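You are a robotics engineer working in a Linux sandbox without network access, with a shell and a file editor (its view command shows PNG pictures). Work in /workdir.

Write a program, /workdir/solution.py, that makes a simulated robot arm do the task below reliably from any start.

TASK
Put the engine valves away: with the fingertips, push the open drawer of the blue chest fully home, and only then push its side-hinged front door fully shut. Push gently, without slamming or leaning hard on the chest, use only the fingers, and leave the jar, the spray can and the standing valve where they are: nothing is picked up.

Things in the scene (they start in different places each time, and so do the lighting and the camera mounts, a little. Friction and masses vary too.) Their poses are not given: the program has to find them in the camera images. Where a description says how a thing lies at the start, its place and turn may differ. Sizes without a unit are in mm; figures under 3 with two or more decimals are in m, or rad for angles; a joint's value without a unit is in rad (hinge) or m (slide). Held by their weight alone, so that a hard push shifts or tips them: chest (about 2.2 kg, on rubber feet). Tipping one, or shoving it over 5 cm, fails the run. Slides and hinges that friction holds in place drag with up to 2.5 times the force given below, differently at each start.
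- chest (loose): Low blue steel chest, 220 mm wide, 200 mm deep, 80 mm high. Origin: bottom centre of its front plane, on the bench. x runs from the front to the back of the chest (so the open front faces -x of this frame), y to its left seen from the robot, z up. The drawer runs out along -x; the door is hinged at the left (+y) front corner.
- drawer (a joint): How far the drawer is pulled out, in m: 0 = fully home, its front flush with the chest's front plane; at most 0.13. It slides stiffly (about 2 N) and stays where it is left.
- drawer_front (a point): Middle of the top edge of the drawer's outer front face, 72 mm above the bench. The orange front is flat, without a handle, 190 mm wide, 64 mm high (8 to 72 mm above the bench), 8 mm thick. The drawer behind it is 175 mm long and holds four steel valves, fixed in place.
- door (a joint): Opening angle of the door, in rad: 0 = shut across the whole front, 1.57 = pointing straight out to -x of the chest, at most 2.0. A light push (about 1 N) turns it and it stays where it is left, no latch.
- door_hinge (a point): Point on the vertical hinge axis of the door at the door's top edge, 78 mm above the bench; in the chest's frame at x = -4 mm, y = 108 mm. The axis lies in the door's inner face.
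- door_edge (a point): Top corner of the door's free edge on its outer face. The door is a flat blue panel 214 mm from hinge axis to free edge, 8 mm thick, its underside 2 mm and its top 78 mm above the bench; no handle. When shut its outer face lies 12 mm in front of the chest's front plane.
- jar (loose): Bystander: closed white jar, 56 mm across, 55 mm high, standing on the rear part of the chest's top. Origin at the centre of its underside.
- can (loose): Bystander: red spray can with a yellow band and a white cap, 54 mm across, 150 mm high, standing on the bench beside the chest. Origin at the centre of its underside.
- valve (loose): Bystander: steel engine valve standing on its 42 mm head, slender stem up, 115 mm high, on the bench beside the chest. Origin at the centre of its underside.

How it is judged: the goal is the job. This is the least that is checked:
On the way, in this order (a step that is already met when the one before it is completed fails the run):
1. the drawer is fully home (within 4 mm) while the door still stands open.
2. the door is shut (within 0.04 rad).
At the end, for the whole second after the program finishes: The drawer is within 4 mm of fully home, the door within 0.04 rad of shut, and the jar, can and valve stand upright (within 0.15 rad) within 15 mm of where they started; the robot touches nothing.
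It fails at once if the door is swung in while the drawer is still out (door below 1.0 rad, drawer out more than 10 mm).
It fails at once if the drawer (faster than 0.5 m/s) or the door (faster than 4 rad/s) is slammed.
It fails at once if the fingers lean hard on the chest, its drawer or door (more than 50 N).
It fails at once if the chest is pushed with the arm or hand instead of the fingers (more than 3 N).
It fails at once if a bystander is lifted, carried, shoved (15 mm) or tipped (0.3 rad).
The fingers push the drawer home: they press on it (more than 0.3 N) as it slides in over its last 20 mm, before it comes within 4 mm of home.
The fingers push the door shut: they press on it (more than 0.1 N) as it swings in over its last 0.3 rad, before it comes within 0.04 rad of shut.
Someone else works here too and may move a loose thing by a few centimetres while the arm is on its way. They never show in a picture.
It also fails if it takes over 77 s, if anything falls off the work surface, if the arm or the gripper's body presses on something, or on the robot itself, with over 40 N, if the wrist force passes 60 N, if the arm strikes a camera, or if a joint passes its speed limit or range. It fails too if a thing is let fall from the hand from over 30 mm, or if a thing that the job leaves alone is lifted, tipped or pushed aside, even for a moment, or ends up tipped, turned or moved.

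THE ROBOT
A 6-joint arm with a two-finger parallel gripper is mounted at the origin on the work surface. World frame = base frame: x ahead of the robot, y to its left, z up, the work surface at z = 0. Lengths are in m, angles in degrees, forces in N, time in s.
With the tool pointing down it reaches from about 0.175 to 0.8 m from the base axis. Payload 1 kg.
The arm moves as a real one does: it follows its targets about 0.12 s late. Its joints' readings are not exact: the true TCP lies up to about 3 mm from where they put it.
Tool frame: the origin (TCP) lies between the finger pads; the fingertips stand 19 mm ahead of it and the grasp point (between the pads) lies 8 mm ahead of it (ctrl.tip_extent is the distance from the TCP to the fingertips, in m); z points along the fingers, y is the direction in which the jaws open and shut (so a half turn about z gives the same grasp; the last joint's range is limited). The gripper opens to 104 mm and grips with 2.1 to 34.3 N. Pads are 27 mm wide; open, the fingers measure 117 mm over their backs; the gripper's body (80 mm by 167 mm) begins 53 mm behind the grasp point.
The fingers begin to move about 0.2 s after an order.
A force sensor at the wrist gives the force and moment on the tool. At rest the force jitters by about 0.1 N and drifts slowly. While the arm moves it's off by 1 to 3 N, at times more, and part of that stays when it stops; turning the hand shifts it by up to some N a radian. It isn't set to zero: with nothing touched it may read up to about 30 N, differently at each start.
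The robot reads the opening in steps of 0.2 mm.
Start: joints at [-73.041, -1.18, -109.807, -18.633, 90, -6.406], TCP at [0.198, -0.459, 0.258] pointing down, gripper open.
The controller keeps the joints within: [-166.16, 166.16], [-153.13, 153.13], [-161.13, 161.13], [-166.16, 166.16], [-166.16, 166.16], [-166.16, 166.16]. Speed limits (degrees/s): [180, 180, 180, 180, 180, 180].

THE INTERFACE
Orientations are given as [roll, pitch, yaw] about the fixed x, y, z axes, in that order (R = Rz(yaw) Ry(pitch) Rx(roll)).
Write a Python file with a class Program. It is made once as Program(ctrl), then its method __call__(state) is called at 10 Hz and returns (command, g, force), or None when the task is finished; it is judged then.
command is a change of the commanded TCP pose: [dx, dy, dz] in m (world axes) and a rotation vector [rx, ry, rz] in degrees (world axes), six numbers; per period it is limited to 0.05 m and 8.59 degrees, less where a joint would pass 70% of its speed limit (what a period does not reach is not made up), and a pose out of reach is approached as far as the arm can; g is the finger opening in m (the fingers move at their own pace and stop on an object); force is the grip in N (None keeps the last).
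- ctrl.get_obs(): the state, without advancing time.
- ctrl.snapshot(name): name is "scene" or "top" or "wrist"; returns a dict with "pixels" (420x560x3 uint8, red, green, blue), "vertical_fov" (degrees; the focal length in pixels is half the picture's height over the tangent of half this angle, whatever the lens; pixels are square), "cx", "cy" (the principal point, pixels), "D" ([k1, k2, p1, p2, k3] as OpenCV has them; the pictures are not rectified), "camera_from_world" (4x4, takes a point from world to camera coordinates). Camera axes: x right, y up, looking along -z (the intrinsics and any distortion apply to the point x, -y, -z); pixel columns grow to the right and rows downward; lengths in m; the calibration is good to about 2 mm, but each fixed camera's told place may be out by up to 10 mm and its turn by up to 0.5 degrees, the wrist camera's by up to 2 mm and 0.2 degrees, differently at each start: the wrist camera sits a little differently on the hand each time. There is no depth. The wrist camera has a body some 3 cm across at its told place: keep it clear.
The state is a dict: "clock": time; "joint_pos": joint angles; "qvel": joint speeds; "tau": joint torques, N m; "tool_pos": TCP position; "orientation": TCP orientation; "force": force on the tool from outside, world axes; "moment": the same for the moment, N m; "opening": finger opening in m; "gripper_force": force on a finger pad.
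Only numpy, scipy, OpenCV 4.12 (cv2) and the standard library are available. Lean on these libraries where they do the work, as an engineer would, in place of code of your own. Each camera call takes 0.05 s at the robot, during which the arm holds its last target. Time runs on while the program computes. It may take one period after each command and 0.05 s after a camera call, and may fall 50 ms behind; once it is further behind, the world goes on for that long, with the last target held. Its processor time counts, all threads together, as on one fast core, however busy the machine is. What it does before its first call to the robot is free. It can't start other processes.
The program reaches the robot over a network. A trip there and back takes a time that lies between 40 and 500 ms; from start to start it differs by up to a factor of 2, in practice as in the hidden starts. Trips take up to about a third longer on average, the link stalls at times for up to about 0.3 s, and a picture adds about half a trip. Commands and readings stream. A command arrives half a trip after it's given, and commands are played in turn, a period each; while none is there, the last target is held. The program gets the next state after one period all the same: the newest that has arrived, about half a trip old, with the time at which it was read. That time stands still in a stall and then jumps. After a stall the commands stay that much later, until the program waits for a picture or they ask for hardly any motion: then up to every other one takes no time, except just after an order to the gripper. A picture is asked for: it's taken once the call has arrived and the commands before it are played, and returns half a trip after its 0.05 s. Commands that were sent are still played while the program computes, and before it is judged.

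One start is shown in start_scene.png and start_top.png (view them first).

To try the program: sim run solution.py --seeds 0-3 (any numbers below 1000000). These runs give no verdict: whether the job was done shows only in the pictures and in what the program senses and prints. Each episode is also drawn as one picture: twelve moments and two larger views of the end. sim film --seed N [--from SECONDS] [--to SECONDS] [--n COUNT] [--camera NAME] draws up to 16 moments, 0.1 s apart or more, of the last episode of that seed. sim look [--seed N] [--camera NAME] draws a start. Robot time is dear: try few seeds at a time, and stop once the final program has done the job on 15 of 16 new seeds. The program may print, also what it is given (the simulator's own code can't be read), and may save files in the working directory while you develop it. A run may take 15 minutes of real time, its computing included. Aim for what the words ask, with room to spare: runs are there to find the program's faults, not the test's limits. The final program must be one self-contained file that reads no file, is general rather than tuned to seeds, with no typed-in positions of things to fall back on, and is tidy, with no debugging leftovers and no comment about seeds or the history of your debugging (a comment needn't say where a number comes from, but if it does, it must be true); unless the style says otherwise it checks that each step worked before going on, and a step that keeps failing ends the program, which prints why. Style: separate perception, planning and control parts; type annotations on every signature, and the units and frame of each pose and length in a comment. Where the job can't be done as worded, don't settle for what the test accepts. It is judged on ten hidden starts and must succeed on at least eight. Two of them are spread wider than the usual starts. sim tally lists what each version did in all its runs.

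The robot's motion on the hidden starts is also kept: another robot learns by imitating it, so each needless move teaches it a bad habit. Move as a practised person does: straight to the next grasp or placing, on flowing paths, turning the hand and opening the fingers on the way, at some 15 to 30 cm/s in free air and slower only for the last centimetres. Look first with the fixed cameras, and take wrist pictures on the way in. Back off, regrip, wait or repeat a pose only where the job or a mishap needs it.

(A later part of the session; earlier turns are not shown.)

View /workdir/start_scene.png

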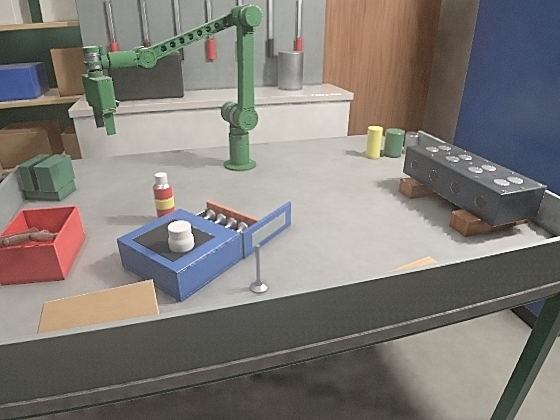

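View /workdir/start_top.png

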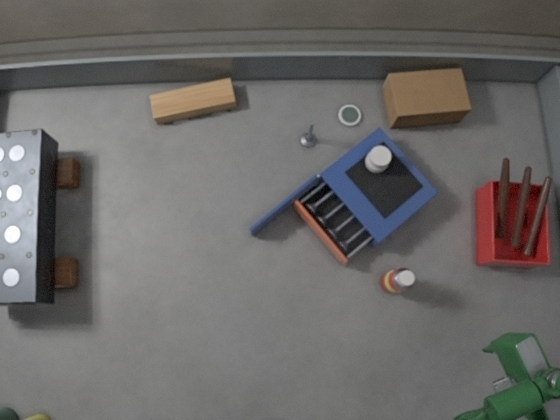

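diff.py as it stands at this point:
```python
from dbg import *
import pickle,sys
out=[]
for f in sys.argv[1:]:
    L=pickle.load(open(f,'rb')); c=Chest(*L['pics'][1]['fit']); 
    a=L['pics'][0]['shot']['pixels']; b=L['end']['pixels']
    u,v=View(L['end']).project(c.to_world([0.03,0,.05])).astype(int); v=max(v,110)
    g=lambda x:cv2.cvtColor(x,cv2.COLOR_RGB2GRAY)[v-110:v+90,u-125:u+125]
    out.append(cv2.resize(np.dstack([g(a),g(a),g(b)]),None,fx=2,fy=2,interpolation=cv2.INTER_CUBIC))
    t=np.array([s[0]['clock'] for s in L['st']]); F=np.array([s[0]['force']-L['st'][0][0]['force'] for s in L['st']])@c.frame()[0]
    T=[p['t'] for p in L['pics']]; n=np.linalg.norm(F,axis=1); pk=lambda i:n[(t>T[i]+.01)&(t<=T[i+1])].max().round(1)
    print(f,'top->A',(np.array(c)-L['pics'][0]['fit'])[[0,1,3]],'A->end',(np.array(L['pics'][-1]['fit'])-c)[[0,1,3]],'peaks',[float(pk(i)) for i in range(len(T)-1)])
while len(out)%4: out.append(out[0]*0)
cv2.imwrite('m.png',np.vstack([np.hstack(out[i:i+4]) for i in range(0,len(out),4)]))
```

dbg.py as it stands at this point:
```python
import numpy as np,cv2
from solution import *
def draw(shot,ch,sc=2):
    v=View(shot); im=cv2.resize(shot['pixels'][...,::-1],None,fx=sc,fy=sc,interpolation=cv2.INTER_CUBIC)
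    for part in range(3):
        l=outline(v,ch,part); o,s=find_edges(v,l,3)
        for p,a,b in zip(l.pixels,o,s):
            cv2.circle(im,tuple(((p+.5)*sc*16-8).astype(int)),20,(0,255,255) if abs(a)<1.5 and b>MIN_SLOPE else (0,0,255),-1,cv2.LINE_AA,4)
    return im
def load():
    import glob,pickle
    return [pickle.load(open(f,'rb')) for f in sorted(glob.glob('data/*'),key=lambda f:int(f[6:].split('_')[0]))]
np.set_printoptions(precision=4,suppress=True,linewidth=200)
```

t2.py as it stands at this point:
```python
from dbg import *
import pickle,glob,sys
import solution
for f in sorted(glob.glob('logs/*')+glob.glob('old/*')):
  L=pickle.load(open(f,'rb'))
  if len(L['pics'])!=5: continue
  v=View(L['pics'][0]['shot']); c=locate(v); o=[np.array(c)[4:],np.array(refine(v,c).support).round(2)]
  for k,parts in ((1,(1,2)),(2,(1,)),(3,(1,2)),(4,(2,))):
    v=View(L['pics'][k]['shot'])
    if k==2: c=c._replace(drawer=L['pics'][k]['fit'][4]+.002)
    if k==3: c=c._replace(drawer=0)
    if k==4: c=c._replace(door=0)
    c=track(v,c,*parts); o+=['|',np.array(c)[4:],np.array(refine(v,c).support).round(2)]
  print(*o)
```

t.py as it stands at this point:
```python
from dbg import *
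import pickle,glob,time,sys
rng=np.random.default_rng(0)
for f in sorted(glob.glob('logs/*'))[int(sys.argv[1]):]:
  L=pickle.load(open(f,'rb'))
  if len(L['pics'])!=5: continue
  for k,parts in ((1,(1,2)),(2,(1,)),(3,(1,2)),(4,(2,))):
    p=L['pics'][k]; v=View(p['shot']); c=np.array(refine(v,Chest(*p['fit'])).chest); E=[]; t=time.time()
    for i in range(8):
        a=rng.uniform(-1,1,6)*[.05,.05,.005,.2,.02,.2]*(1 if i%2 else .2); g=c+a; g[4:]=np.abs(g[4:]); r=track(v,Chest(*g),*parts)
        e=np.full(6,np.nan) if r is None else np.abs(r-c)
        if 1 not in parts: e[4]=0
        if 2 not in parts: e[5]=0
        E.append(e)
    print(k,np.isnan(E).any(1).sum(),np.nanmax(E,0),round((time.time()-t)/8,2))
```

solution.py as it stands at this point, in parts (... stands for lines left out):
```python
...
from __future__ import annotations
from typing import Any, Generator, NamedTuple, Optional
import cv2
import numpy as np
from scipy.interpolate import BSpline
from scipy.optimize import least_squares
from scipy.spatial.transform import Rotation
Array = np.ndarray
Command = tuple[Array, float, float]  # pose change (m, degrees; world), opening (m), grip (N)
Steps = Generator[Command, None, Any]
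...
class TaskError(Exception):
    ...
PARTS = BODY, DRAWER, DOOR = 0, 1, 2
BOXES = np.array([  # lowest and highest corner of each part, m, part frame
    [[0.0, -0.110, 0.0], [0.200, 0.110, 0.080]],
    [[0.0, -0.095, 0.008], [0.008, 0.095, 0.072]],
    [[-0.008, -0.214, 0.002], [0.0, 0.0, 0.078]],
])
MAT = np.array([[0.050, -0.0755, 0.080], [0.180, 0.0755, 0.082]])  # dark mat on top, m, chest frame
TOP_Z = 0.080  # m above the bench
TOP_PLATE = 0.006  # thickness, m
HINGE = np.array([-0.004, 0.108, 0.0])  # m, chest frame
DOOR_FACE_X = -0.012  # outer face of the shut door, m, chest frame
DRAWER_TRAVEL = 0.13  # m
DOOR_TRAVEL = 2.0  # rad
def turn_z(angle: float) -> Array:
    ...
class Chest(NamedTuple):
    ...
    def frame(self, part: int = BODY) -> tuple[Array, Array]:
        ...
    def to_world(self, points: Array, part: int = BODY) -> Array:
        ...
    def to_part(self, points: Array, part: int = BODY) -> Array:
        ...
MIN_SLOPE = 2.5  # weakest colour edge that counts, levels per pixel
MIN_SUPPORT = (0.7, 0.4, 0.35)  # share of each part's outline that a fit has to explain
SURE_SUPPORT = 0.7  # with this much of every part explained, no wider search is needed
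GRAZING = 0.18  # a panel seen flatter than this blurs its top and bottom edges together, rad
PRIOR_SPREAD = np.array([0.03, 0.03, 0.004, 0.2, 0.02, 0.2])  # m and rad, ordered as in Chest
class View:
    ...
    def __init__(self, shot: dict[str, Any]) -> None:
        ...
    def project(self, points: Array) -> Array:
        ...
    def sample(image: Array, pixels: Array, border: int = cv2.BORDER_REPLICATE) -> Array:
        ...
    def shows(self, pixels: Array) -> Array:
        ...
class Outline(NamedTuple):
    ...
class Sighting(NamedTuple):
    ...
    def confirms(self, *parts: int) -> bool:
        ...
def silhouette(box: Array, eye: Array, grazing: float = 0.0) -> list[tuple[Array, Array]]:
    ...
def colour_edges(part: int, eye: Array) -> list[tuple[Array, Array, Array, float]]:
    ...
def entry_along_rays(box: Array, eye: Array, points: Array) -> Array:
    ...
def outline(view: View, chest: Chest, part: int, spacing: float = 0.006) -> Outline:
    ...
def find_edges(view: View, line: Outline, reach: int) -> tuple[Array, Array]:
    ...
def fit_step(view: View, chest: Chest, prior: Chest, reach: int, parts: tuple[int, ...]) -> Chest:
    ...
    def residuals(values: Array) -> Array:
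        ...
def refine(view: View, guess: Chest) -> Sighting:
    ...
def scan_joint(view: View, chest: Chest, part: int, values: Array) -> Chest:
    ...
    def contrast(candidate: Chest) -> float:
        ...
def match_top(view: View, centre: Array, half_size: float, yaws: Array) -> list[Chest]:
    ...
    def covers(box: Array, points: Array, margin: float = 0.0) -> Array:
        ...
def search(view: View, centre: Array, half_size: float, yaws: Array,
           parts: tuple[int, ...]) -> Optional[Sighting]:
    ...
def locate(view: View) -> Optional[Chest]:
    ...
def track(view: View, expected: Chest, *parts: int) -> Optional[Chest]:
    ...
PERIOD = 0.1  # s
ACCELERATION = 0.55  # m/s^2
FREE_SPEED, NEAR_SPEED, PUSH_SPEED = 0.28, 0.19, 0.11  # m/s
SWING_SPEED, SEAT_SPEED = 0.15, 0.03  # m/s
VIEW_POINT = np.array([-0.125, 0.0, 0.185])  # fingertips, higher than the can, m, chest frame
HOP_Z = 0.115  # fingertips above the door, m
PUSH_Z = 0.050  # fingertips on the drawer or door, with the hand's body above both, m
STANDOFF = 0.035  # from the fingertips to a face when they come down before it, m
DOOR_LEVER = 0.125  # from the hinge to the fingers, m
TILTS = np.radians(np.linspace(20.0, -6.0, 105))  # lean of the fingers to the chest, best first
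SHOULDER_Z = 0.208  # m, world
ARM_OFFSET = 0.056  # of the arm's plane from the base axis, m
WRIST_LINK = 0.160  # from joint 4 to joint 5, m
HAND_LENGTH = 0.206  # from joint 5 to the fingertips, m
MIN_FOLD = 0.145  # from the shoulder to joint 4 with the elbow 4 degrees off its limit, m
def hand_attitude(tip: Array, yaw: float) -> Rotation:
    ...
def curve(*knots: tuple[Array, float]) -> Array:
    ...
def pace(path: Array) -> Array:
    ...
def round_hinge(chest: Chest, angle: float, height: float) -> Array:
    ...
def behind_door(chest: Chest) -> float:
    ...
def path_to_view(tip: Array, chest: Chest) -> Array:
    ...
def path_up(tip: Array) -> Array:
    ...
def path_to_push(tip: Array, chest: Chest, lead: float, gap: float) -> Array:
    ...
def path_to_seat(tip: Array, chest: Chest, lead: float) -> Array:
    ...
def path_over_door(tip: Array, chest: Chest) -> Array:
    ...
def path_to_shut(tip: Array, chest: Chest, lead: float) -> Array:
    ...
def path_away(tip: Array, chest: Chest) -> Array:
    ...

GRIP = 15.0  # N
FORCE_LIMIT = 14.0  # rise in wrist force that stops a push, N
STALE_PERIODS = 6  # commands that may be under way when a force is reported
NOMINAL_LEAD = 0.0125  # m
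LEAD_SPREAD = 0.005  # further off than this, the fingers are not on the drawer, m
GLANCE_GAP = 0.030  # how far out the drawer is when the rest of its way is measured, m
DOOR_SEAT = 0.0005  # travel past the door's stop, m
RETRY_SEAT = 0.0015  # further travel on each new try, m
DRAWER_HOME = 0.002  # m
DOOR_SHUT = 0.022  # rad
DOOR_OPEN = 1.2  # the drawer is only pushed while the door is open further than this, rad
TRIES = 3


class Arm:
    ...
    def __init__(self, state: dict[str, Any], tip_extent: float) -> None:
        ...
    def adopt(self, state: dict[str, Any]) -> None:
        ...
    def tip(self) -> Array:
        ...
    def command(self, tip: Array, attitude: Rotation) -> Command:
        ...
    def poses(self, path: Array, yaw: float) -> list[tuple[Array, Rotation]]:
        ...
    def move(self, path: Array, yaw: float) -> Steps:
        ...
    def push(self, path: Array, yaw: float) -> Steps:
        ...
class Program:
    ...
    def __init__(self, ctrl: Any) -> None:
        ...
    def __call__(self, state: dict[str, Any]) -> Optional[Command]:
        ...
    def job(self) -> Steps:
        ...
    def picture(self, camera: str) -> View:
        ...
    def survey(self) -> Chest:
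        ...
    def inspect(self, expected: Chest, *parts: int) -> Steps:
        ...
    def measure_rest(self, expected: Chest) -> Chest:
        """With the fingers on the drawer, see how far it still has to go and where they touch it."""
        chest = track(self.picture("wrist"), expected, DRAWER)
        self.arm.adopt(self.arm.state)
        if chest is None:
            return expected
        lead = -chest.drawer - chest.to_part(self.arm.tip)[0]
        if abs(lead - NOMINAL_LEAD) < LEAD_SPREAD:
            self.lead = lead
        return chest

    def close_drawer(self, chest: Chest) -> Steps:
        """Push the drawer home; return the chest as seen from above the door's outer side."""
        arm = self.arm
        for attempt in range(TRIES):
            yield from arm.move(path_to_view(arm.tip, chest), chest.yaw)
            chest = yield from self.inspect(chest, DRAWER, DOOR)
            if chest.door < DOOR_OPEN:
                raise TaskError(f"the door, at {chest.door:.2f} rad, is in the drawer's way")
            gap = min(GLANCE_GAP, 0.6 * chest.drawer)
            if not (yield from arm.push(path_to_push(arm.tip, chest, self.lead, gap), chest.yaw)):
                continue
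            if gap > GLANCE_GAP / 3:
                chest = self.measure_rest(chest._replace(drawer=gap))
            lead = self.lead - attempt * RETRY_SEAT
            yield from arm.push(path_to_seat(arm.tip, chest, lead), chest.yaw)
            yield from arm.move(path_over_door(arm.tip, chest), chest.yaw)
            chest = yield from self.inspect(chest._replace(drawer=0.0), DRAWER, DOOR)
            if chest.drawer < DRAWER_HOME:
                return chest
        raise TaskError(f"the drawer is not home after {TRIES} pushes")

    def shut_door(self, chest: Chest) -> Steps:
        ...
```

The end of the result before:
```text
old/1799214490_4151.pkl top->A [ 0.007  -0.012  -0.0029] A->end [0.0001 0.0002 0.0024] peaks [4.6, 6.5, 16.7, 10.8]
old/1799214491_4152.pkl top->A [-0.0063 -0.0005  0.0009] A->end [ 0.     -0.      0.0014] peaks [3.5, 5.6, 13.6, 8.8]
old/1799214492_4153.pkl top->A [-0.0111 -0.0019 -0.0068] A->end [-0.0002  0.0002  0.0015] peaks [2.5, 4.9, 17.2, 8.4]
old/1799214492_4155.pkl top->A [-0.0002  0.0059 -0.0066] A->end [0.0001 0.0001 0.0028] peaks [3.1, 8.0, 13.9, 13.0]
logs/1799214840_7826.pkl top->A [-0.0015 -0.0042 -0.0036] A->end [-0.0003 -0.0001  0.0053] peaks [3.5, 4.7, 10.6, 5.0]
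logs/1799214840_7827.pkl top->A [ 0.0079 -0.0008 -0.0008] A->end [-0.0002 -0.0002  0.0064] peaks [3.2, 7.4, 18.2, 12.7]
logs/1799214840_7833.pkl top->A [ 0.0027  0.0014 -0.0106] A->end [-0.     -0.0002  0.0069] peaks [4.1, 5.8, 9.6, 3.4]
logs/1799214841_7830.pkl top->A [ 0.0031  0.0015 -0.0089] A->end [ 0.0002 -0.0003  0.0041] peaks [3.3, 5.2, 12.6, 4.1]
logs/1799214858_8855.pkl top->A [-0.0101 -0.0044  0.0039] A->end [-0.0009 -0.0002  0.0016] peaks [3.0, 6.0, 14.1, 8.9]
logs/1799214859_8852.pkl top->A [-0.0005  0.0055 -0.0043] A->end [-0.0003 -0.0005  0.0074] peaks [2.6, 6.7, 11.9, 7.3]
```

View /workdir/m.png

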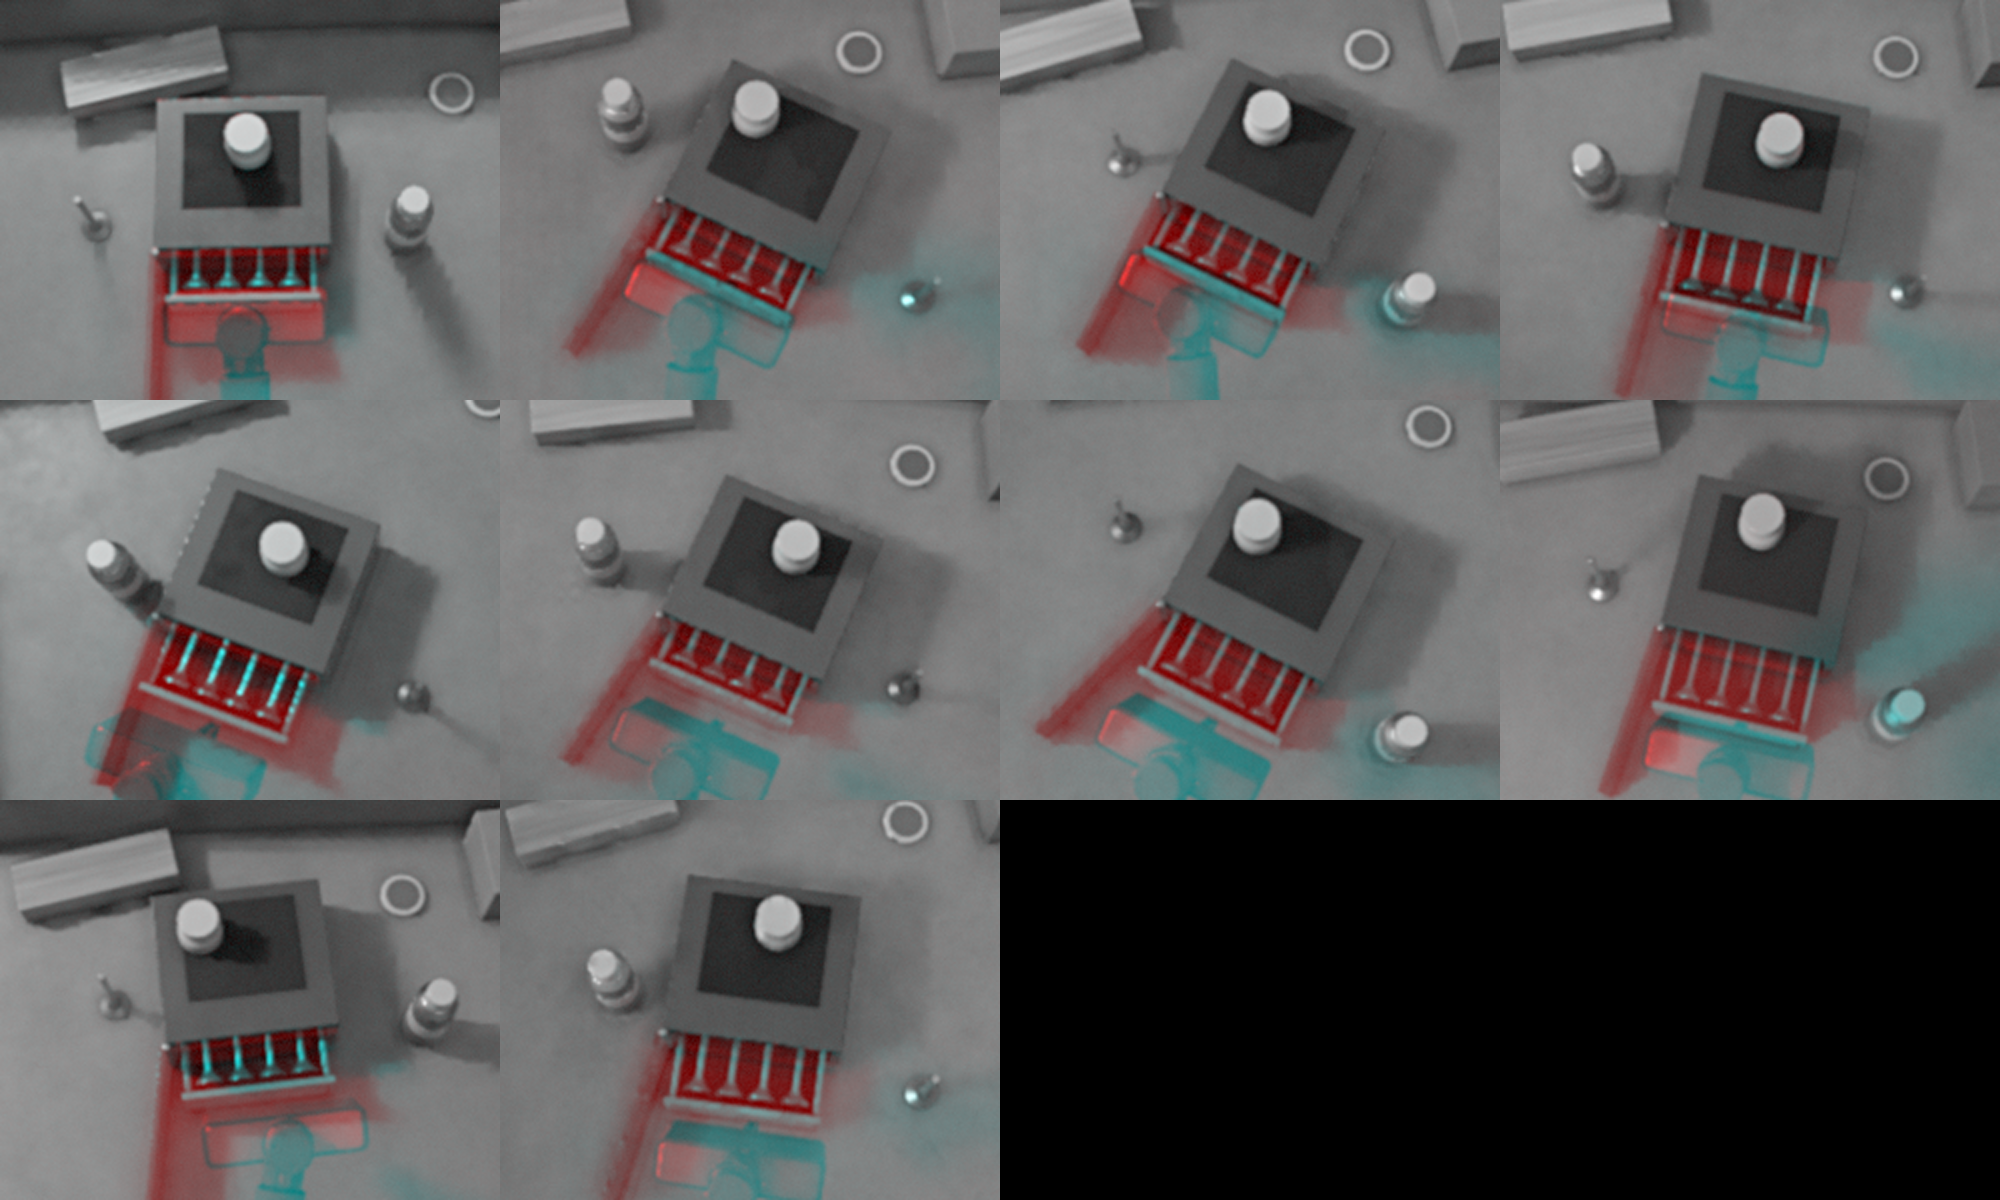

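```bash
cd /workdir; python3 - <<'E'
s=open('solution.py').read()
def rep(a,b):
    global s
    assert s.count(a)==1,a
    s=s.replace(a,b)
rep('''        chest = track(self.picture("wrist"), expected, DRAWER)
''','''        view = self.picture("wrist")
        chest = track(view, expected, DRAWER) or track(view, expected)
''')
rep("DOOR_SEAT = 0.0005  # travel past the door's stop, m","DRAWER_SEAT, DOOR_SEAT = -0.0004, 0.0004  # travel past the stop as seen, for a light touch on it, m")
rep("lead = self.lead - attempt * RETRY_SEAT","lead = self.lead - DRAWER_SEAT - attempt * RETRY_SEAT")
open('solution.py','w').write(s)
E
mv logs/* old
cat solution.py hook.py - > f1.py <<'E'
_n={'s':0,'d':0,'p':0}; _s=path_to_seat; _d=path_to_shut; _p=path_to_push
def path_to_seat(t,c,l):
    _n['s']+=1; return _s(t,c,l+(0.006 if _n['s']==1 else 0))
def path_to_shut(t,c,l):
    _n['d']+=1; return _d(t,c,l+(0.008 if _n['d']==1 else 0))
def path_to_push(t,c,l,g):
    _n['p']+=1; return _p(t,c._replace(drawer=c.drawer+(0.10 if _n['p']==1 else 0)),l,g)
E
cat solution.py hook.py - > f2.py <<'E'
_l=locate; _t0=track; _k=[0]
def locate(v):
    c=_l(v); return c._replace(x=c.x-.04,y=c.y+.025,yaw=c.yaw+.15)
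def track(v,e,*p):
    c=_t0(v,e,*p); _k[0]+=1
    return c._replace(x=c.x+.027,y=c.y-.015) if _k[0]==1 else c
E
sim run f1.py --seeds 7; sim run f2.py --seeds 10; python3 diff.py logs/*; python3 -c "
import pickle,glob,numpy as np
for f in sorted(glob.glob('logs/*')): print(np.array([s[0]['joint_pos'] for s in pickle.load(open(f,'rb'))['st']]).min(0))"
```

```text
seed 7: ran (24.88 s, 0.09 s of it while the program computed)
  peaks (forces smoothed over 0.04 s; joint_speed as a share of its limit): {'wrist_N': 18.02, 'joint_speed': 0.42}
  printed:
    top 0.0
       fit [ 0.5151  0.     -0.0054 -0.3689  0.0872  1.8556] [1.   1.   0.61]
    wrist 2.83
       fit [ 0.5177  0.0015 -0.0007 -0.3797  0.0908  1.847 ] [1.   1.   0.97]
    wrist 6.95
       fit [ 0.5168  0.0021  0.0002 -0.3785  0.0279  1.8587] [1.   1.   0.91]
    wrist 9.6
       fit [ 0.5158  0.0012 -0.0004 -0.3797  0.0043  1.8476] [1.   0.96 1.  ]
    wrist 11.23
       fit [ 0.5176  0.0016 -0.0006 -0.3802  0.0046  1.8452] [1.   0.75 0.98]
    wrist 15.3
       fit [ 0.5168  0.0008 -0.0009 -0.3803 -0.0005  1.8474] [0.98 0.96 1.  ]
    wrist 19.51
       fit [ 0.5186  0.0012 -0.0002 -0.377   0.0023  0.0626] [1.   0.75 1.  ]
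    wrist 22.79
       fit [ 0.5199  0.001  -0.0002 -0.3747  0.0023  0.0085] [1.   0.25 1.  ]
    The drawer is home and the door is shut.
    logs/1799215037_13365.pkl
seed 7 drawn, picture: /workdir/pics/film_26_7.png
1 run
seed 10: ran (14.17 s, 0.36 s of it while the program computed)
  peaks (forces smoothed over 0.04 s; joint_speed as a share of its limit): {'wrist_N': 15.27, 'joint_speed': 0.25}
  printed:
    top 0.0
       fit [ 0.6487 -0.0984 -0.0105 -0.2722  0.0605  1.8317] [1.   0.96 0.97]
    wrist 2.61
       fit [ 0.6018 -0.0647 -0.0083 -0.2733  0.0605  1.8129] [0.26 0.   0.69]
       fit [ 0.6497 -0.0964 -0.0016 -0.2727  0.0639  1.8158] [1.   0.96 0.93]
    wrist 5.25
       fit [ 0.6774 -0.1099 -0.0026 -0.2755  0.03    1.817 ] [0.   0.   0.42]
       fit [ 0.6491 -0.0954 -0.0012 -0.2728  0.024   1.8388] [0.97 0.   0.91]
       fit [ 0.6774 -0.1099 -0.0026 -0.2755  0.03    1.817 ] [0.   0.   0.42]
       fit [ 0.6491 -0.0954 -0.0012 -0.2728  0.024   1.8388] [0.97 0.   0.91]
    wrist 7.69
       fit [ 0.6489 -0.0964 -0.001  -0.2746 -0.0012  1.8158] [1. 1. 1.]
    wrist 12.03
       fit [ 0.6512 -0.0967 -0.0014 -0.267  -0.0012  0.0082] [0.98 0.   1.  ]
    The drawer is home and the door is shut.
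    logs/1799215055_14258.pkl
seed 10 drawn, picture: /workdir/pics/film_27_10.png
1 run
logs/1799215037_13365.pkl top->A [ 0.0026  0.0015 -0.0108] A->end [ 0.0022 -0.0005  0.0049] peaks [3.9, 4.8, 4.2, 3.3, 17.6, 4.0, 18.8]
logs/1799215055_14258.pkl top->A [ 0.0009  0.0021 -0.0004] A->end [ 0.0015 -0.0004  0.0057] peaks [2.5, 7.3, 15.8, 2.9]
[ -73.04482759  -32.37491963 -156.94018051  -96.52881385   76.09481194
   -6.40926105]
[ -73.04371548  -15.17983493 -136.23214844  -84.03388797   82.3255772
  -10.27909756]
```

View /workdir/pics/film_26_7.png

```bash
cd /workdir; sed -i 's/^RETRY_SEAT = 0.0015/RETRY_SEAT = 0.001/' solution.py; sed -n 1,325p solution.py; awk 'length>110' solution.py
```

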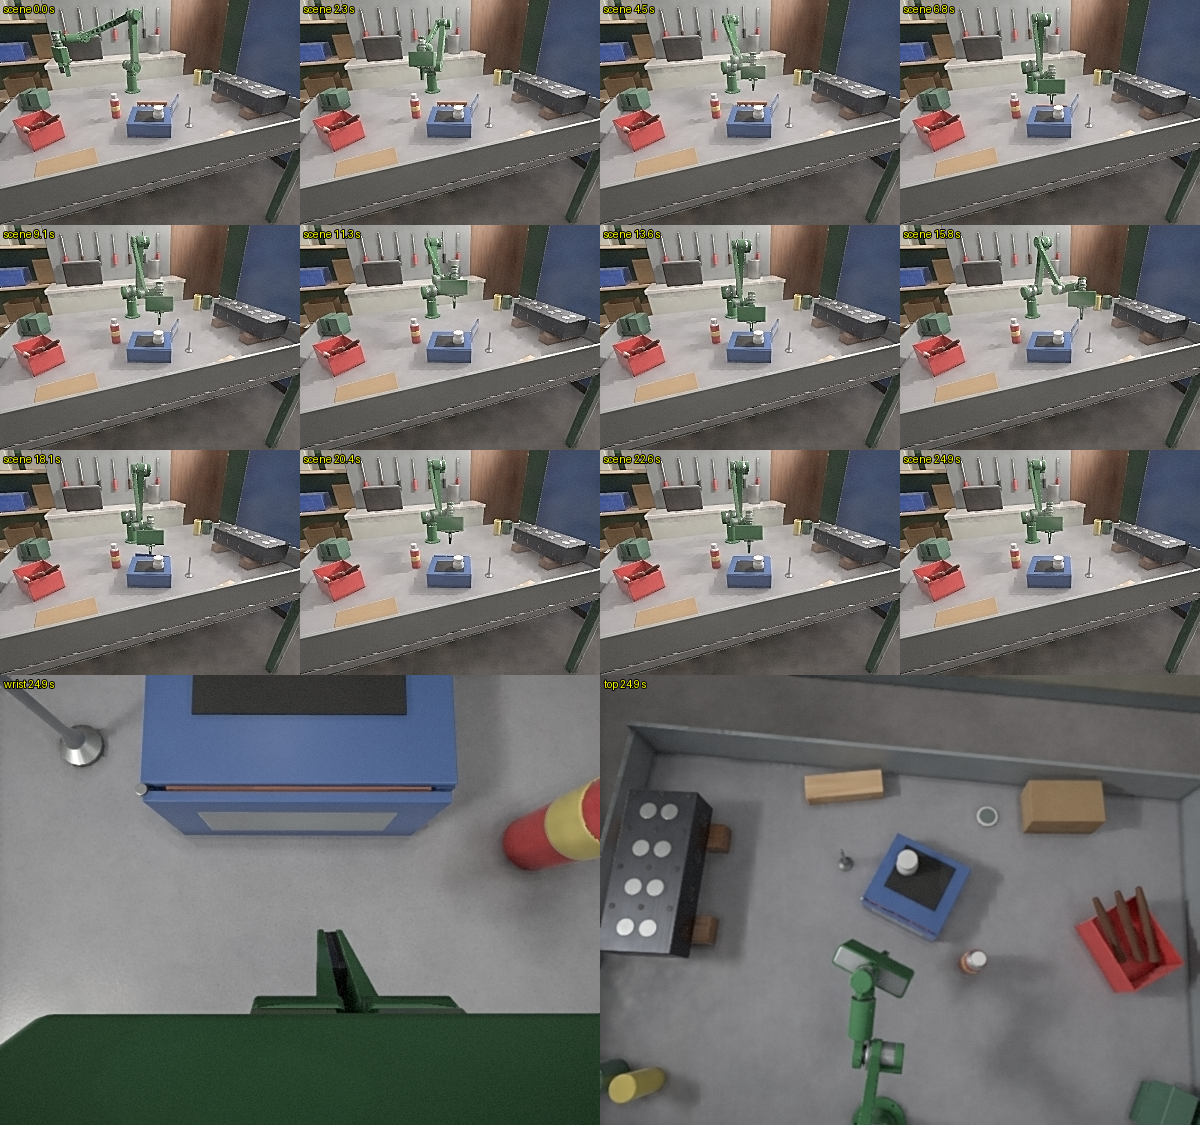

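```text
"""Push the chest's drawer home, then its door shut, with the closed fingertips.

Units are m, rad, N and s unless a comment says otherwise. Frames:
  world  the robot's base: x ahead, y left, z up, the bench at z = 0.
  chest  origin at the bottom centre of the front plane: x to the back, y left, z up.
  part   the chest frame carried along by the drawer, or, for the door, a frame on
         the hinge axis that is parallel to the chest frame when the door is shut.
"""
from __future__ import annotations

from typing import Any, Generator, NamedTuple, Optional

import cv2
import numpy as np
from scipy.interpolate import BSpline
from scipy.optimize import least_squares
from scipy.spatial.transform import Rotation

Array = np.ndarray
Command = tuple[Array, float, float]  # pose change (m, degrees; world), opening (m), grip (N)
Steps = Generator[Command, None, Any]

cv2.setNumThreads(1)


class TaskError(Exception):
    """A step cannot be done; the message says why."""


# ---------------------------------------------------------------- the chest

PARTS = BODY, DRAWER, DOOR = 0, 1, 2
BOXES = np.array([  # lowest and highest corner of each part, m, part frame
    [[0.0, -0.110, 0.0], [0.200, 0.110, 0.080]],
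    [[0.0, -0.095, 0.008], [0.008, 0.095, 0.072]],
    [[-0.008, -0.214, 0.002], [0.0, 0.0, 0.078]],
])
MAT = np.array([[0.050, -0.0755, 0.080], [0.180, 0.0755, 0.082]])  # dark mat on top, m, chest frame
TOP_Z = 0.080  # m above the bench
TOP_PLATE = 0.006  # thickness, m
HINGE = np.array([-0.004, 0.108, 0.0])  # m, chest frame
DOOR_FACE_X = -0.012  # outer face of the shut door, m, chest frame
DRAWER_TRAVEL = 0.13  # m
DOOR_TRAVEL = 2.0  # rad


def turn_z(angle: float) -> Array:
    """Rotation matrix for `angle` (rad) about z."""
    c, s = np.cos(angle), np.sin(angle)
    return np.array([[c, -s, 0.0], [s, c, 0.0], [0.0, 0.0, 1.0]])


class Chest(NamedTuple):
    """The chest's pose and joints."""

    x: float  # origin, m, world
    y: float
    z: float  # near 0: takes up the camera's error in height
    yaw: float  # rad, about world z
    drawer: float  # m out
    door: float  # rad open

    def frame(self, part: int = BODY) -> tuple[Array, Array]:
        """Rotation and origin (m) of a part's frame in the world."""
        rotation, origin = turn_z(self.yaw), np.array(self[:3])
        if part == DRAWER:
            return rotation, origin - self.drawer * rotation[:, 0]
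        if part == DOOR:
            return turn_z(self.yaw - self.door), origin + rotation @ HINGE
        return rotation, origin

    def to_world(self, points: Array, part: int = BODY) -> Array:
        """Points (m) from a part's frame to the world."""
        rotation, origin = self.frame(part)
        return np.asarray(points) @ rotation.T + origin

    def to_part(self, points: Array, part: int = BODY) -> Array:
        """Points (m) from the world to a part's frame."""
        rotation, origin = self.frame(part)
        return (points - origin) @ rotation


# ---------------------------------------------------------------- perception

MIN_SLOPE = 2.5  # weakest colour edge that counts, levels per pixel
MIN_SUPPORT = (0.7, 0.4, 0.35)  # share of each part's outline that a fit has to explain
SURE_SUPPORT = 0.7  # with this much of every part explained, no wider search is needed
GRAZING = 0.18  # a panel seen flatter than this blurs its top and bottom edges together, rad
PRIOR_SPREAD = np.array([0.03, 0.03, 0.004, 0.2, 0.02, 0.2])  # m and rad, ordered as in Chest


class View:
    """One picture with its calibration and colour maps."""

    def __init__(self, shot: dict[str, Any]) -> None:
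        red, green, blue = cv2.split(shot["pixels"].astype(np.float32))
        self.height, self.width = red.shape
        self.focal = self.height / 2 / np.tan(np.radians(shot["vertical_fov"]) / 2)  # pixels
        self.centre = np.array([shot["cx"], shot["cy"]])  # pixels
        self.distortion = np.asarray(shot["D"], float)
        pose = np.diag([1.0, -1.0, -1.0]) @ np.asarray(shot["camera_from_world"])[:3]
        self.rotation, self.shift = pose[:, :3], pose[:, 3]  # world to OpenCV's camera axes, m
        self.eye = -self.rotation.T @ self.shift  # m, world
        self.blue = cv2.GaussianBlur(blue - red, (0, 0), 0.7)  # negative on the orange drawer
        brightness = red + green + blue + 30.0
        self.blue_share = (blue - red) / brightness
        robot = (green - np.maximum(red, blue)) / brightness > 0.05  # the robot is green
        robot = cv2.morphologyEx(robot.astype(np.uint8), cv2.MORPH_OPEN, np.ones((2, 2), np.uint8))
        self.clear = 1.0 - cv2.dilate(robot, np.ones((9, 9), np.uint8)).astype(np.float32)

    def project(self, points: Array) -> Array:
        """Pixels of world points (m); those far outside the field of view stay outside."""
        camera = points @ self.rotation.T + self.shift
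        ray = np.clip(camera[..., :2] / np.maximum(camera[..., 2:], 1e-3), -1.2, 1.2)
        k1, k2, p1, p2, k3 = self.distortion
        u, v = ray[..., 0], ray[..., 1]
        r2 = u * u + v * v
        radial = 1 + r2 * (k1 + r2 * (k2 + r2 * k3))
        bent = np.stack([u * radial + 2 * p1 * u * v + p2 * (r2 + 2 * u * u),
                         v * radial + 2 * p2 * u * v + p1 * (r2 + 2 * v * v)], axis=-1)
        return bent * self.focal + self.centre

    @staticmethod
    def sample(image: Array, pixels: Array, border: int = cv2.BORDER_REPLICATE) -> Array:
        """Values of `image` at a 2-D array of pixels."""
        return cv2.remap(image, pixels.astype(np.float32), None, cv2.INTER_LINEAR, borderMode=border)

    def shows(self, pixels: Array) -> Array:
        """Which of a 2-D array of pixels lie in the picture and off the robot."""
        return self.sample(self.clear, pixels, cv2.BORDER_CONSTANT) > 0.99


class Outline(NamedTuple):
    """Visible points on a part's colour boundary."""

    points: Array  # m, part frame
    pixels: Array
    normals: Array  # unit vectors in the picture, towards the bluer side


class Sighting(NamedTuple):
    """A fitted chest and how much of each part's outline the picture bears out."""

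    chest: Chest
    support: tuple[float, ...]  # per part, 0 to 1

    def confirms(self, *parts: int) -> bool:
        """Whether all these parts were really seen."""
        return all(self.support[part] >= MIN_SUPPORT[part] for part in parts)


def silhouette(box: Array, eye: Array, grazing: float = 0.0) -> list[tuple[Array, Array]]:
    """End points of the edges that bound a box as seen from `eye` (all m, part frame).

    Edges of a face seen at less than `grazing` (rad) are left out.
    """
    slant = np.array([box[0] - eye, eye - box[1]]) / (eye[2] - box[0, 2])
    facing, clear = slant > 0.0, (slant <= 0.0) | (slant > grazing)
    edges = []
    for along, a, b in ((0, 1, 2), (1, 0, 2), (2, 0, 1)):
        for side_a, side_b in np.ndindex(2, 2):
            if facing[side_a, a] != facing[side_b, b] and clear[side_a, a] and clear[side_b, b]:
                ends = box.copy()
                ends[:, a], ends[:, b] = box[side_a, a], box[side_b, b]
                edges.append((ends[0], ends[1]))
    return edges


def colour_edges(part: int, eye: Array) -> list[tuple[Array, Array, Array, float]]:
    """A part's edges: two ends, a point within (m, part frame), +1 if within is bluer or -1."""
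    box = BOXES[part]
    if part != BODY:
        sign = 1.0 if part == DOOR else -1.0
        return [(a, b, box.mean(0), sign) for a, b in silhouette(box, eye, GRAZING)]
    # The front is open, so there the blue ends at the top plate.
    edges = [(a, b, box.mean(0), 1.0) for a, b in silhouette(box, eye) if b[0] > 0.0]
    lip = TOP_Z - TOP_PLATE if eye[0] < 0.0 else TOP_Z
    edges.append((np.array([0.0, -0.085, lip]), np.array([0.0, 0.085, lip]),
                  np.array([0.05, 0.0, TOP_Z]), 1.0))
    return edges + [(a, b, MAT.mean(0), -1.0) for a, b in silhouette(MAT, eye)]


def entry_along_rays(box: Array, eye: Array, points: Array) -> Array:
    """Where rays from `eye` (0) through `points` (1) enter a box; inf if they miss it."""
    rays = points - eye
    crossings = (box[:, None] - eye) / np.where(np.abs(rays) < 1e-9, 1e-9, rays)
    enter, leave = crossings.min(0).max(1), crossings.max(0).min(1)
    return np.where(enter < leave, enter, np.inf)


def outline(view: View, chest: Chest, part: int, spacing: float = 0.006) -> Outline:
    """Points about `spacing` (m) apart where the picture should show a part's edge."""
    rows = []
    for a, b, within, sign in colour_edges(part, chest.to_part(view.eye, part)):
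        count = max(1, int(np.linalg.norm(b - a) / spacing))
        points = a + np.outer(np.arange(1, count + 1) / (count + 1), b - a)
        rows.append(np.hstack([points, points + 0.01 * (b - a),
                               np.tile(np.append(within, sign), (count, 1))]))
    table = np.vstack(rows)
    world = chest.to_world(table[:, :9].reshape(-1, 3, 3), part)
    pixels, further, within = view.project(world).swapaxes(0, 1)
    normals = (further - pixels)[:, ::-1] * [1.0, -1.0]
    normals /= np.linalg.norm(normals, axis=1, keepdims=True) + 1e-9
    normals *= (np.sign(np.sum(normals * (within - pixels), axis=1)) * table[:, 9])[:, None]
    keep = view.shows(pixels[:, None] + normals[:, None] * [[-3.0], [3.0]]).all(1)
    for other in set(PARTS) - {part}:
        both_blue = DRAWER not in (part, other)  # no edge to see, whichever is in front
        box = BOXES[other] + np.array([[-1.0], [1.0]]) * (0.002 if both_blue else 0.0)
        entry = entry_along_rays(box, chest.to_part(view.eye, other), chest.to_part(world[:, 0], other))
        keep &= np.isinf(entry) if both_blue else entry > 0.98
    return Outline(table[keep, :3], pixels[keep], normals[keep])


def find_edges(view: View, line: Outline, reach: int) -> tuple[Array, Array]:
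    """Offset (pixels) and slope of the steepest colour step within `reach` pixels of each point."""
    if not len(line.points):
        return np.zeros(0), np.zeros(0)
    offsets = np.arange(-reach - 2.0, reach + 3.0)
    profile = view.sample(view.blue, line.pixels[:, None] + line.normals[:, None] * offsets[:, None])
    slope = (profile[:, 2:] - profile[:, :-2]) / 2
    best = slope[:, 1:-1].argmax(1) + 1
    before, peak, after = (slope[np.arange(len(best)), best + k] for k in (-1, 0, 1))
    fraction = 0.5 * (after - before) / np.maximum(2 * peak - before - after, 1e-6)
    is_peak = (peak >= before) & (peak >= after)
    return offsets[best + 1] + np.clip(fraction, -0.5, 0.5), np.where(is_peak, peak, 0.0)


def fit_step(view: View, chest: Chest, prior: Chest, reach: int, parts: tuple[int, ...]) -> Chest:
    """Match the outlines of these parts to edges within `reach` pixels and solve for the chest."""
    lines = [outline(view, chest, part) for part in parts]
    offsets, slopes = np.hstack([find_edges(view, line, reach) for line in lines])
    weights = np.where(slopes > MIN_SLOPE, np.minimum(slopes / 10.0, 1.0), 0.0)
    normals = np.vstack([line.normals for line in lines])
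    targets = np.vstack([line.pixels for line in lines]) + normals * offsets[:, None]

    def residuals(values: Array) -> Array:
        world = np.vstack([Chest(*values).to_world(line.points, part) for part, line in zip(parts, lines)])
        misses = np.sum((view.project(world) - targets) * normals, axis=1)
        return np.concatenate([weights * misses, (values - prior) / PRIOR_SPREAD])

    result = least_squares(residuals, np.array(chest), loss="soft_l1", f_scale=0.5,
                           x_scale=PRIOR_SPREAD, ftol=1e-3, max_nfev=12)
    return Chest(*result.x)


def refine(view: View, guess: Chest) -> Sighting:
    """Fit a chest that is known to within a few pixels."""
    chest = guess
    for reach in (8, 4, 2):
        chest = fit_step(view, chest, guess, reach, PARTS)
    support = []
    for part in PARTS:
        offsets, slopes = find_edges(view, outline(view, chest, part), 3)
        support.append(np.sum((np.abs(offsets) < 1.5) & (slopes > MIN_SLOPE)) / max(len(offsets), 8))
    return Sighting(chest, tuple(support))


def scan_joint(view: View, chest: Chest, part: int, values: Array) -> Chest:
    """The chest with the drawer (m) or the door (rad) at the value that shows the best outline."""
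    def contrast(candidate: Chest) -> float:
        line = outline(view, candidate, part, spacing=0.015)
        if not len(line.points):
            return 0.0
        sides = view.sample(view.blue, line.pixels[:, None] + line.normals[:, None] * [[-2.5], [2.5]])
        own_colour = np.minimum(sides, 0.0) if part == DRAWER else np.maximum(sides, 0.0)
        return float(np.sum(own_colour[:, 1] - own_colour[:, 0])) / max(len(sides), 10)

    name = "drawer" if part == DRAWER else "door"
    return max((chest._replace(**{name: value}) for value in values), key=contrast)


def match_top(view: View, centre: Array, half_size: float, yaws: Array) -> list[Chest]:
    """Likely poses of the blue top, best first, in a square (m, world) and among `yaws` (rad)."""
    cell, radius = 0.005, 34  # m, cells
    axis = np.arange(-half_size - radius * cell, half_size + radius * cell, cell)
    xs, ys = np.meshgrid(centre[0] + axis, centre[1] + axis)
    pixels = view.project(np.dstack([xs, ys, np.full_like(xs, TOP_Z)]))
    blueness = np.clip((view.sample(view.blue_share, pixels) - 0.09) / 0.05, -1.0, 1.0)
    blueness = (blueness * view.shows(pixels)).astype(np.float32)
    middle = BOXES[BODY].mean(0) * [1, 1, 0]  # m, chest frame
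    steps = np.arange(-radius, radius + 1) * cell
    grid = np.dstack([*np.meshgrid(steps, steps), np.zeros((len(steps), len(steps)))])

    def covers(box: Array, points: Array, margin: float = 0.0) -> Array:
        return np.all((points > box[0] - margin)[..., :2] & (points < box[1] + margin)[..., :2], axis=-1)

    scores, poses = [], []
    for yaw in yaws:
        local = grid @ turn_z(yaw) + middle
        rim = covers(BOXES[BODY], local) & ~covers(MAT, local)
        template = np.where(rim, 1.0, -0.5 * covers(BOXES[BODY], local, 0.025)).astype(np.float32)
        _, score, _, (col, row) = cv2.minMaxLoc(cv2.matchTemplate(blueness, template, cv2.TM_CCORR))
        found = np.array([xs[0, col + radius], ys[row + radius, 0], 0.0])
        scores.append(score)
        poses.append(Chest(*(found - turn_z(yaw) @ middle), yaw, 0.0, np.pi / 2))
    padded = np.pad(scores, 1, constant_values=-np.inf)
    peaks = np.flatnonzero((padded[1:-1] >= padded[:-2]) & (padded[1:-1] > padded[2:]))
    return [poses[i] for i in sorted(peaks, key=lambda i: -scores[i])[:3]]


def search(view: View, centre: Array, half_size: float, yaws: Array,
           parts: tuple[int, ...]) -> Optional[Sighting]:
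    """Find the chest, with these parts, in a square (m, world) and among `yaws` (rad)."""
    for rough in match_top(view, centre, half_size, yaws):
        chest = rough
        for reach in (14, 6):
            chest = fit_step(view, chest, rough, reach, (BODY,))
        chest = scan_joint(view, chest, DRAWER, np.arange(0.0, DRAWER_TRAVEL + 0.01, 0.003))
        chest = scan_joint(view, chest, DOOR, np.arange(0.0, DOOR_TRAVEL + 0.1, 0.03))
        sighting = refine(view, chest)
        if sighting.confirms(BODY, *parts):
            return sighting
    return None


def locate(view: View) -> Optional[Chest]:
    """Find the chest anywhere in a picture taken from above the bench."""
    forward = view.rotation[2]
    middle = view.eye - forward * view.eye[2] / forward[2]  # where the camera looks, m, world
    sighting = search(view, middle, 0.45, np.radians(np.arange(-96, 97, 6)), (DRAWER,))
    return sighting.chest if sighting else None


def track(view: View, expected: Chest, *parts: int) -> Optional[Chest]:
    """Measure the chest and these parts again; search nearby if they are not where expected."""
```

```bash
cd /workdir; python3 - <<'E'
s=open('solution.py').read()
def rep(a,b):
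    global s
    assert s.count(a)==1,a
    s=s.replace(a,b)
rep('''        self.height, self.width = red.shape
        self.focal = self.height / 2 / np.tan(np.radians(shot["vertical_fov"]) / 2)  # pixels
        self.centre = np.array([shot["cx"], shot["cy"]])  # pixels
''','''        focal = red.shape[0] / 2 / np.tan(np.radians(shot["vertical_fov"]) / 2)  # pixels
        self.intrinsics = np.array([[focal, 0.0, shot["cx"]], [0.0, focal, shot["cy"]], [0.0, 0.0, 1.0]])
''')
i=s.index("        camera = points @ self.rotation.T"); j=s.index("    @staticmethod")
s=s[:i]+'''        if not points.size:
            return np.zeros((0, 2))
        camera = points.reshape(-1, 3) @ self.rotation.T + self.shift
        rays = np.clip(camera / np.maximum(camera[:, 2:], 1e-3), -1.2, 1.2)
        pixels, _ = cv2.projectPoints(rays, np.zeros(3), np.zeros(3), self.intrinsics, self.distortion)
        return pixels.reshape(*points.shape[:-1], 2)

'''+s[j:]
rep('''        return np.all((points > box[0] - margin)''','''        """Which points lie over a box widened by `margin` (all m, chest frame)."""
        return np.all((points > box[0] - margin)''')
open('solution.py','w').write(s)
E
cat > t3.py <<'E'
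from dbg import *
import pickle,glob,time
D=load(); s=dict(D[0]['top']); s['pixels']=cv2.imread('start_top.png')[...,::-1].copy(); t=time.time(); print(locate(View(s)),time.time()-t)
s['pixels']=s['pixels']*0+100; print(locate(View(s)),track(View(s),Chest(.5,0,0,0,.1,1.6),1,2),track(View(s),Chest(5,0,0,0,.1,1.6),1,2))
for g in ([1,1,1],[.55,.55,.55],[1.4,1.4,1.4],[1.12,1,.85],[.88,1,1.12],[.95,1.06,.95]):
  bad=[];E=[]
  for f in sorted(glob.glob('old/*')):
    L=pickle.load(open(f,'rb'))
    def V(k):
        s=dict(L['pics'][k]['shot']); s['pixels']=np.clip(s['pixels']*np.array(g),0,255).astype(np.uint8); return View(s)
    c=locate(V(0))
    if c is None: bad.append(0); continue
    for k,parts in ((1,(1,2)),(2,(1,)),(3,(1,2)),(4,(2,))):
      if k==2: c=c._replace(drawer=L['pics'][k]['fit'][4]+.002)
      if k==3: c=c._replace(drawer=0)
      if k==4: c=c._replace(door=0)
      r=track(V(k),c,*parts)
      if r is None: bad.append(k); continue
      c=r; e=np.abs(np.array(c)-L['pics'][k]['fit']); e[4]*=1 in parts; e[5]*=2 in parts; E.append(e)
  print(g,bad,np.max(E,0))
E
OMP_NUM_THREADS=1 python3 t3.py
```

```text
Chest(x=np.float64(0.5771339407868217), y=np.float64(-0.2151484205348047), z=np.float64(-0.0013306917230886577), yaw=np.float64(-0.9203402235891025), drawer=np.float64(0.08754947987076339), door=np.float64(1.5609352059790058)) 0.16040611267089844
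None None None
[1, 1, 1] [] [0.0003 0.0001 0.0003 0.0018 0.0008 0.002 ]
[0.55, 0.55, 0.55] [3, 4, 4, 4, 3, 4, 3, 4] [0.0003 0.0003 0.0003 0.0019 0.0007 0.003 ]
[1.4, 1.4, 1.4] [] [0.0003 0.0005 0.0006 0.0044 0.0014 0.0052]
[1.12, 1, 0.85] [0, 0, 4, 3, 0, 3, 0] [0.0022 0.0023 0.0046 0.0049 0.0013 0.0044]
[0.88, 1, 1.12] [4, 4, 4] [0.0021 0.0019 0.0033 0.0051 0.0024 0.0116]
[0.95, 1.06, 0.95] [] [0.0002 0.0002 0.0004 0.0017 0.0008 0.0019]
```

```bash
cd /workdir; python3 - <<'E'
s=open('solution.py').read()
def rep(a,b):
    global s
    assert s.count(a)==1,a
    s=s.replace(a,b)
rep('''cv2.split(shot["pixels"].astype(np.float32))''','''cv2.split(balance(shot["pixels"]))''')
rep('''class View:
''','''def balance(pixels: Array) -> Array:
    """The picture with its greys, mostly the bench, made neutral and of a standard brightness."""
    some = pixels[::4, ::4].reshape(-1, 3).astype(np.float32)
    greys = some[(some.min(1) > 0.7 * some.max(1)) & (some.min(1) > 30)]
    gains = GREY_LEVEL / np.median(greys, axis=0) if len(greys) else np.ones(3)
    return (pixels * gains).astype(np.float32)


class View:
''')
rep("MIN_SLOPE = 2.5 ","GREY_LEVEL = 140.0  # of 255\nMIN_SLOPE = 2.0 ")
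open('solution.py','w').write(s)
E
OMP_NUM_THREADS=1 python3 t3.py; python3 t2.py; OMP_NUM_THREADS=1 python3 t.py 0 
```

```text
Chest(x=np.float64(0.5771677368487874), y=np.float64(-0.21514333974981523), z=np.float64(-0.0013282201150818834), yaw=np.float64(-0.9199905672494342), drawer=np.float64(0.08750932124477441), door=np.float64(1.5611190341509824)) 0.16181397438049316
None None None
[1, 1, 1] [] [0.0008 0.0004 0.0008 0.0021 0.0007 0.0022]
[0.55, 0.55, 0.55] [] [0.0006 0.0004 0.0007 0.0017 0.0007 0.0019]
[1.4, 1.4, 1.4] [] [0.0004 0.0005 0.0008 0.0035 0.0077 0.0058]
[1.12, 1, 0.85] [] [0.0007 0.0004 0.0008 0.002  0.0007 0.0026]
[0.88, 1, 1.12] [] [0.0004 0.0003 0.0007 0.0021 0.0006 0.002 ]
[0.95, 1.06, 0.95] [] [0.001  0.0005 0.001  0.0018 0.0007 0.0019]
1 0 [0.     0.     0.     0.0003 0.     0.0005] 0.07
2 8 [nan nan nan nan nan  0.] 0.13
3 3 [0.     0.     0.     0.0001 0.     0.0003] 0.14
4 2 [0.0002 0.0002 0.0001 0.0037 0.     0.0017] 0.1
Traceback (most recent call last):
  File "/workdir/t2.py", line 13, in <module>
    c=track(v,c,*parts); o+=['|',np.array(c)[4:],np.array(refine(v,c).support).round(2)]
                                 ~~~~~~~~~~~^^^^
IndexError: too many indices for array: array is 0-dimensional, but 1 were indexed
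/workdir/t.py:15: RuntimeWarning: All-NaN axis encountered
  print(k,np.isnan(E).any(1).sum(),np.nanmax(E,0),round((time.time()-t)/8,2))
```

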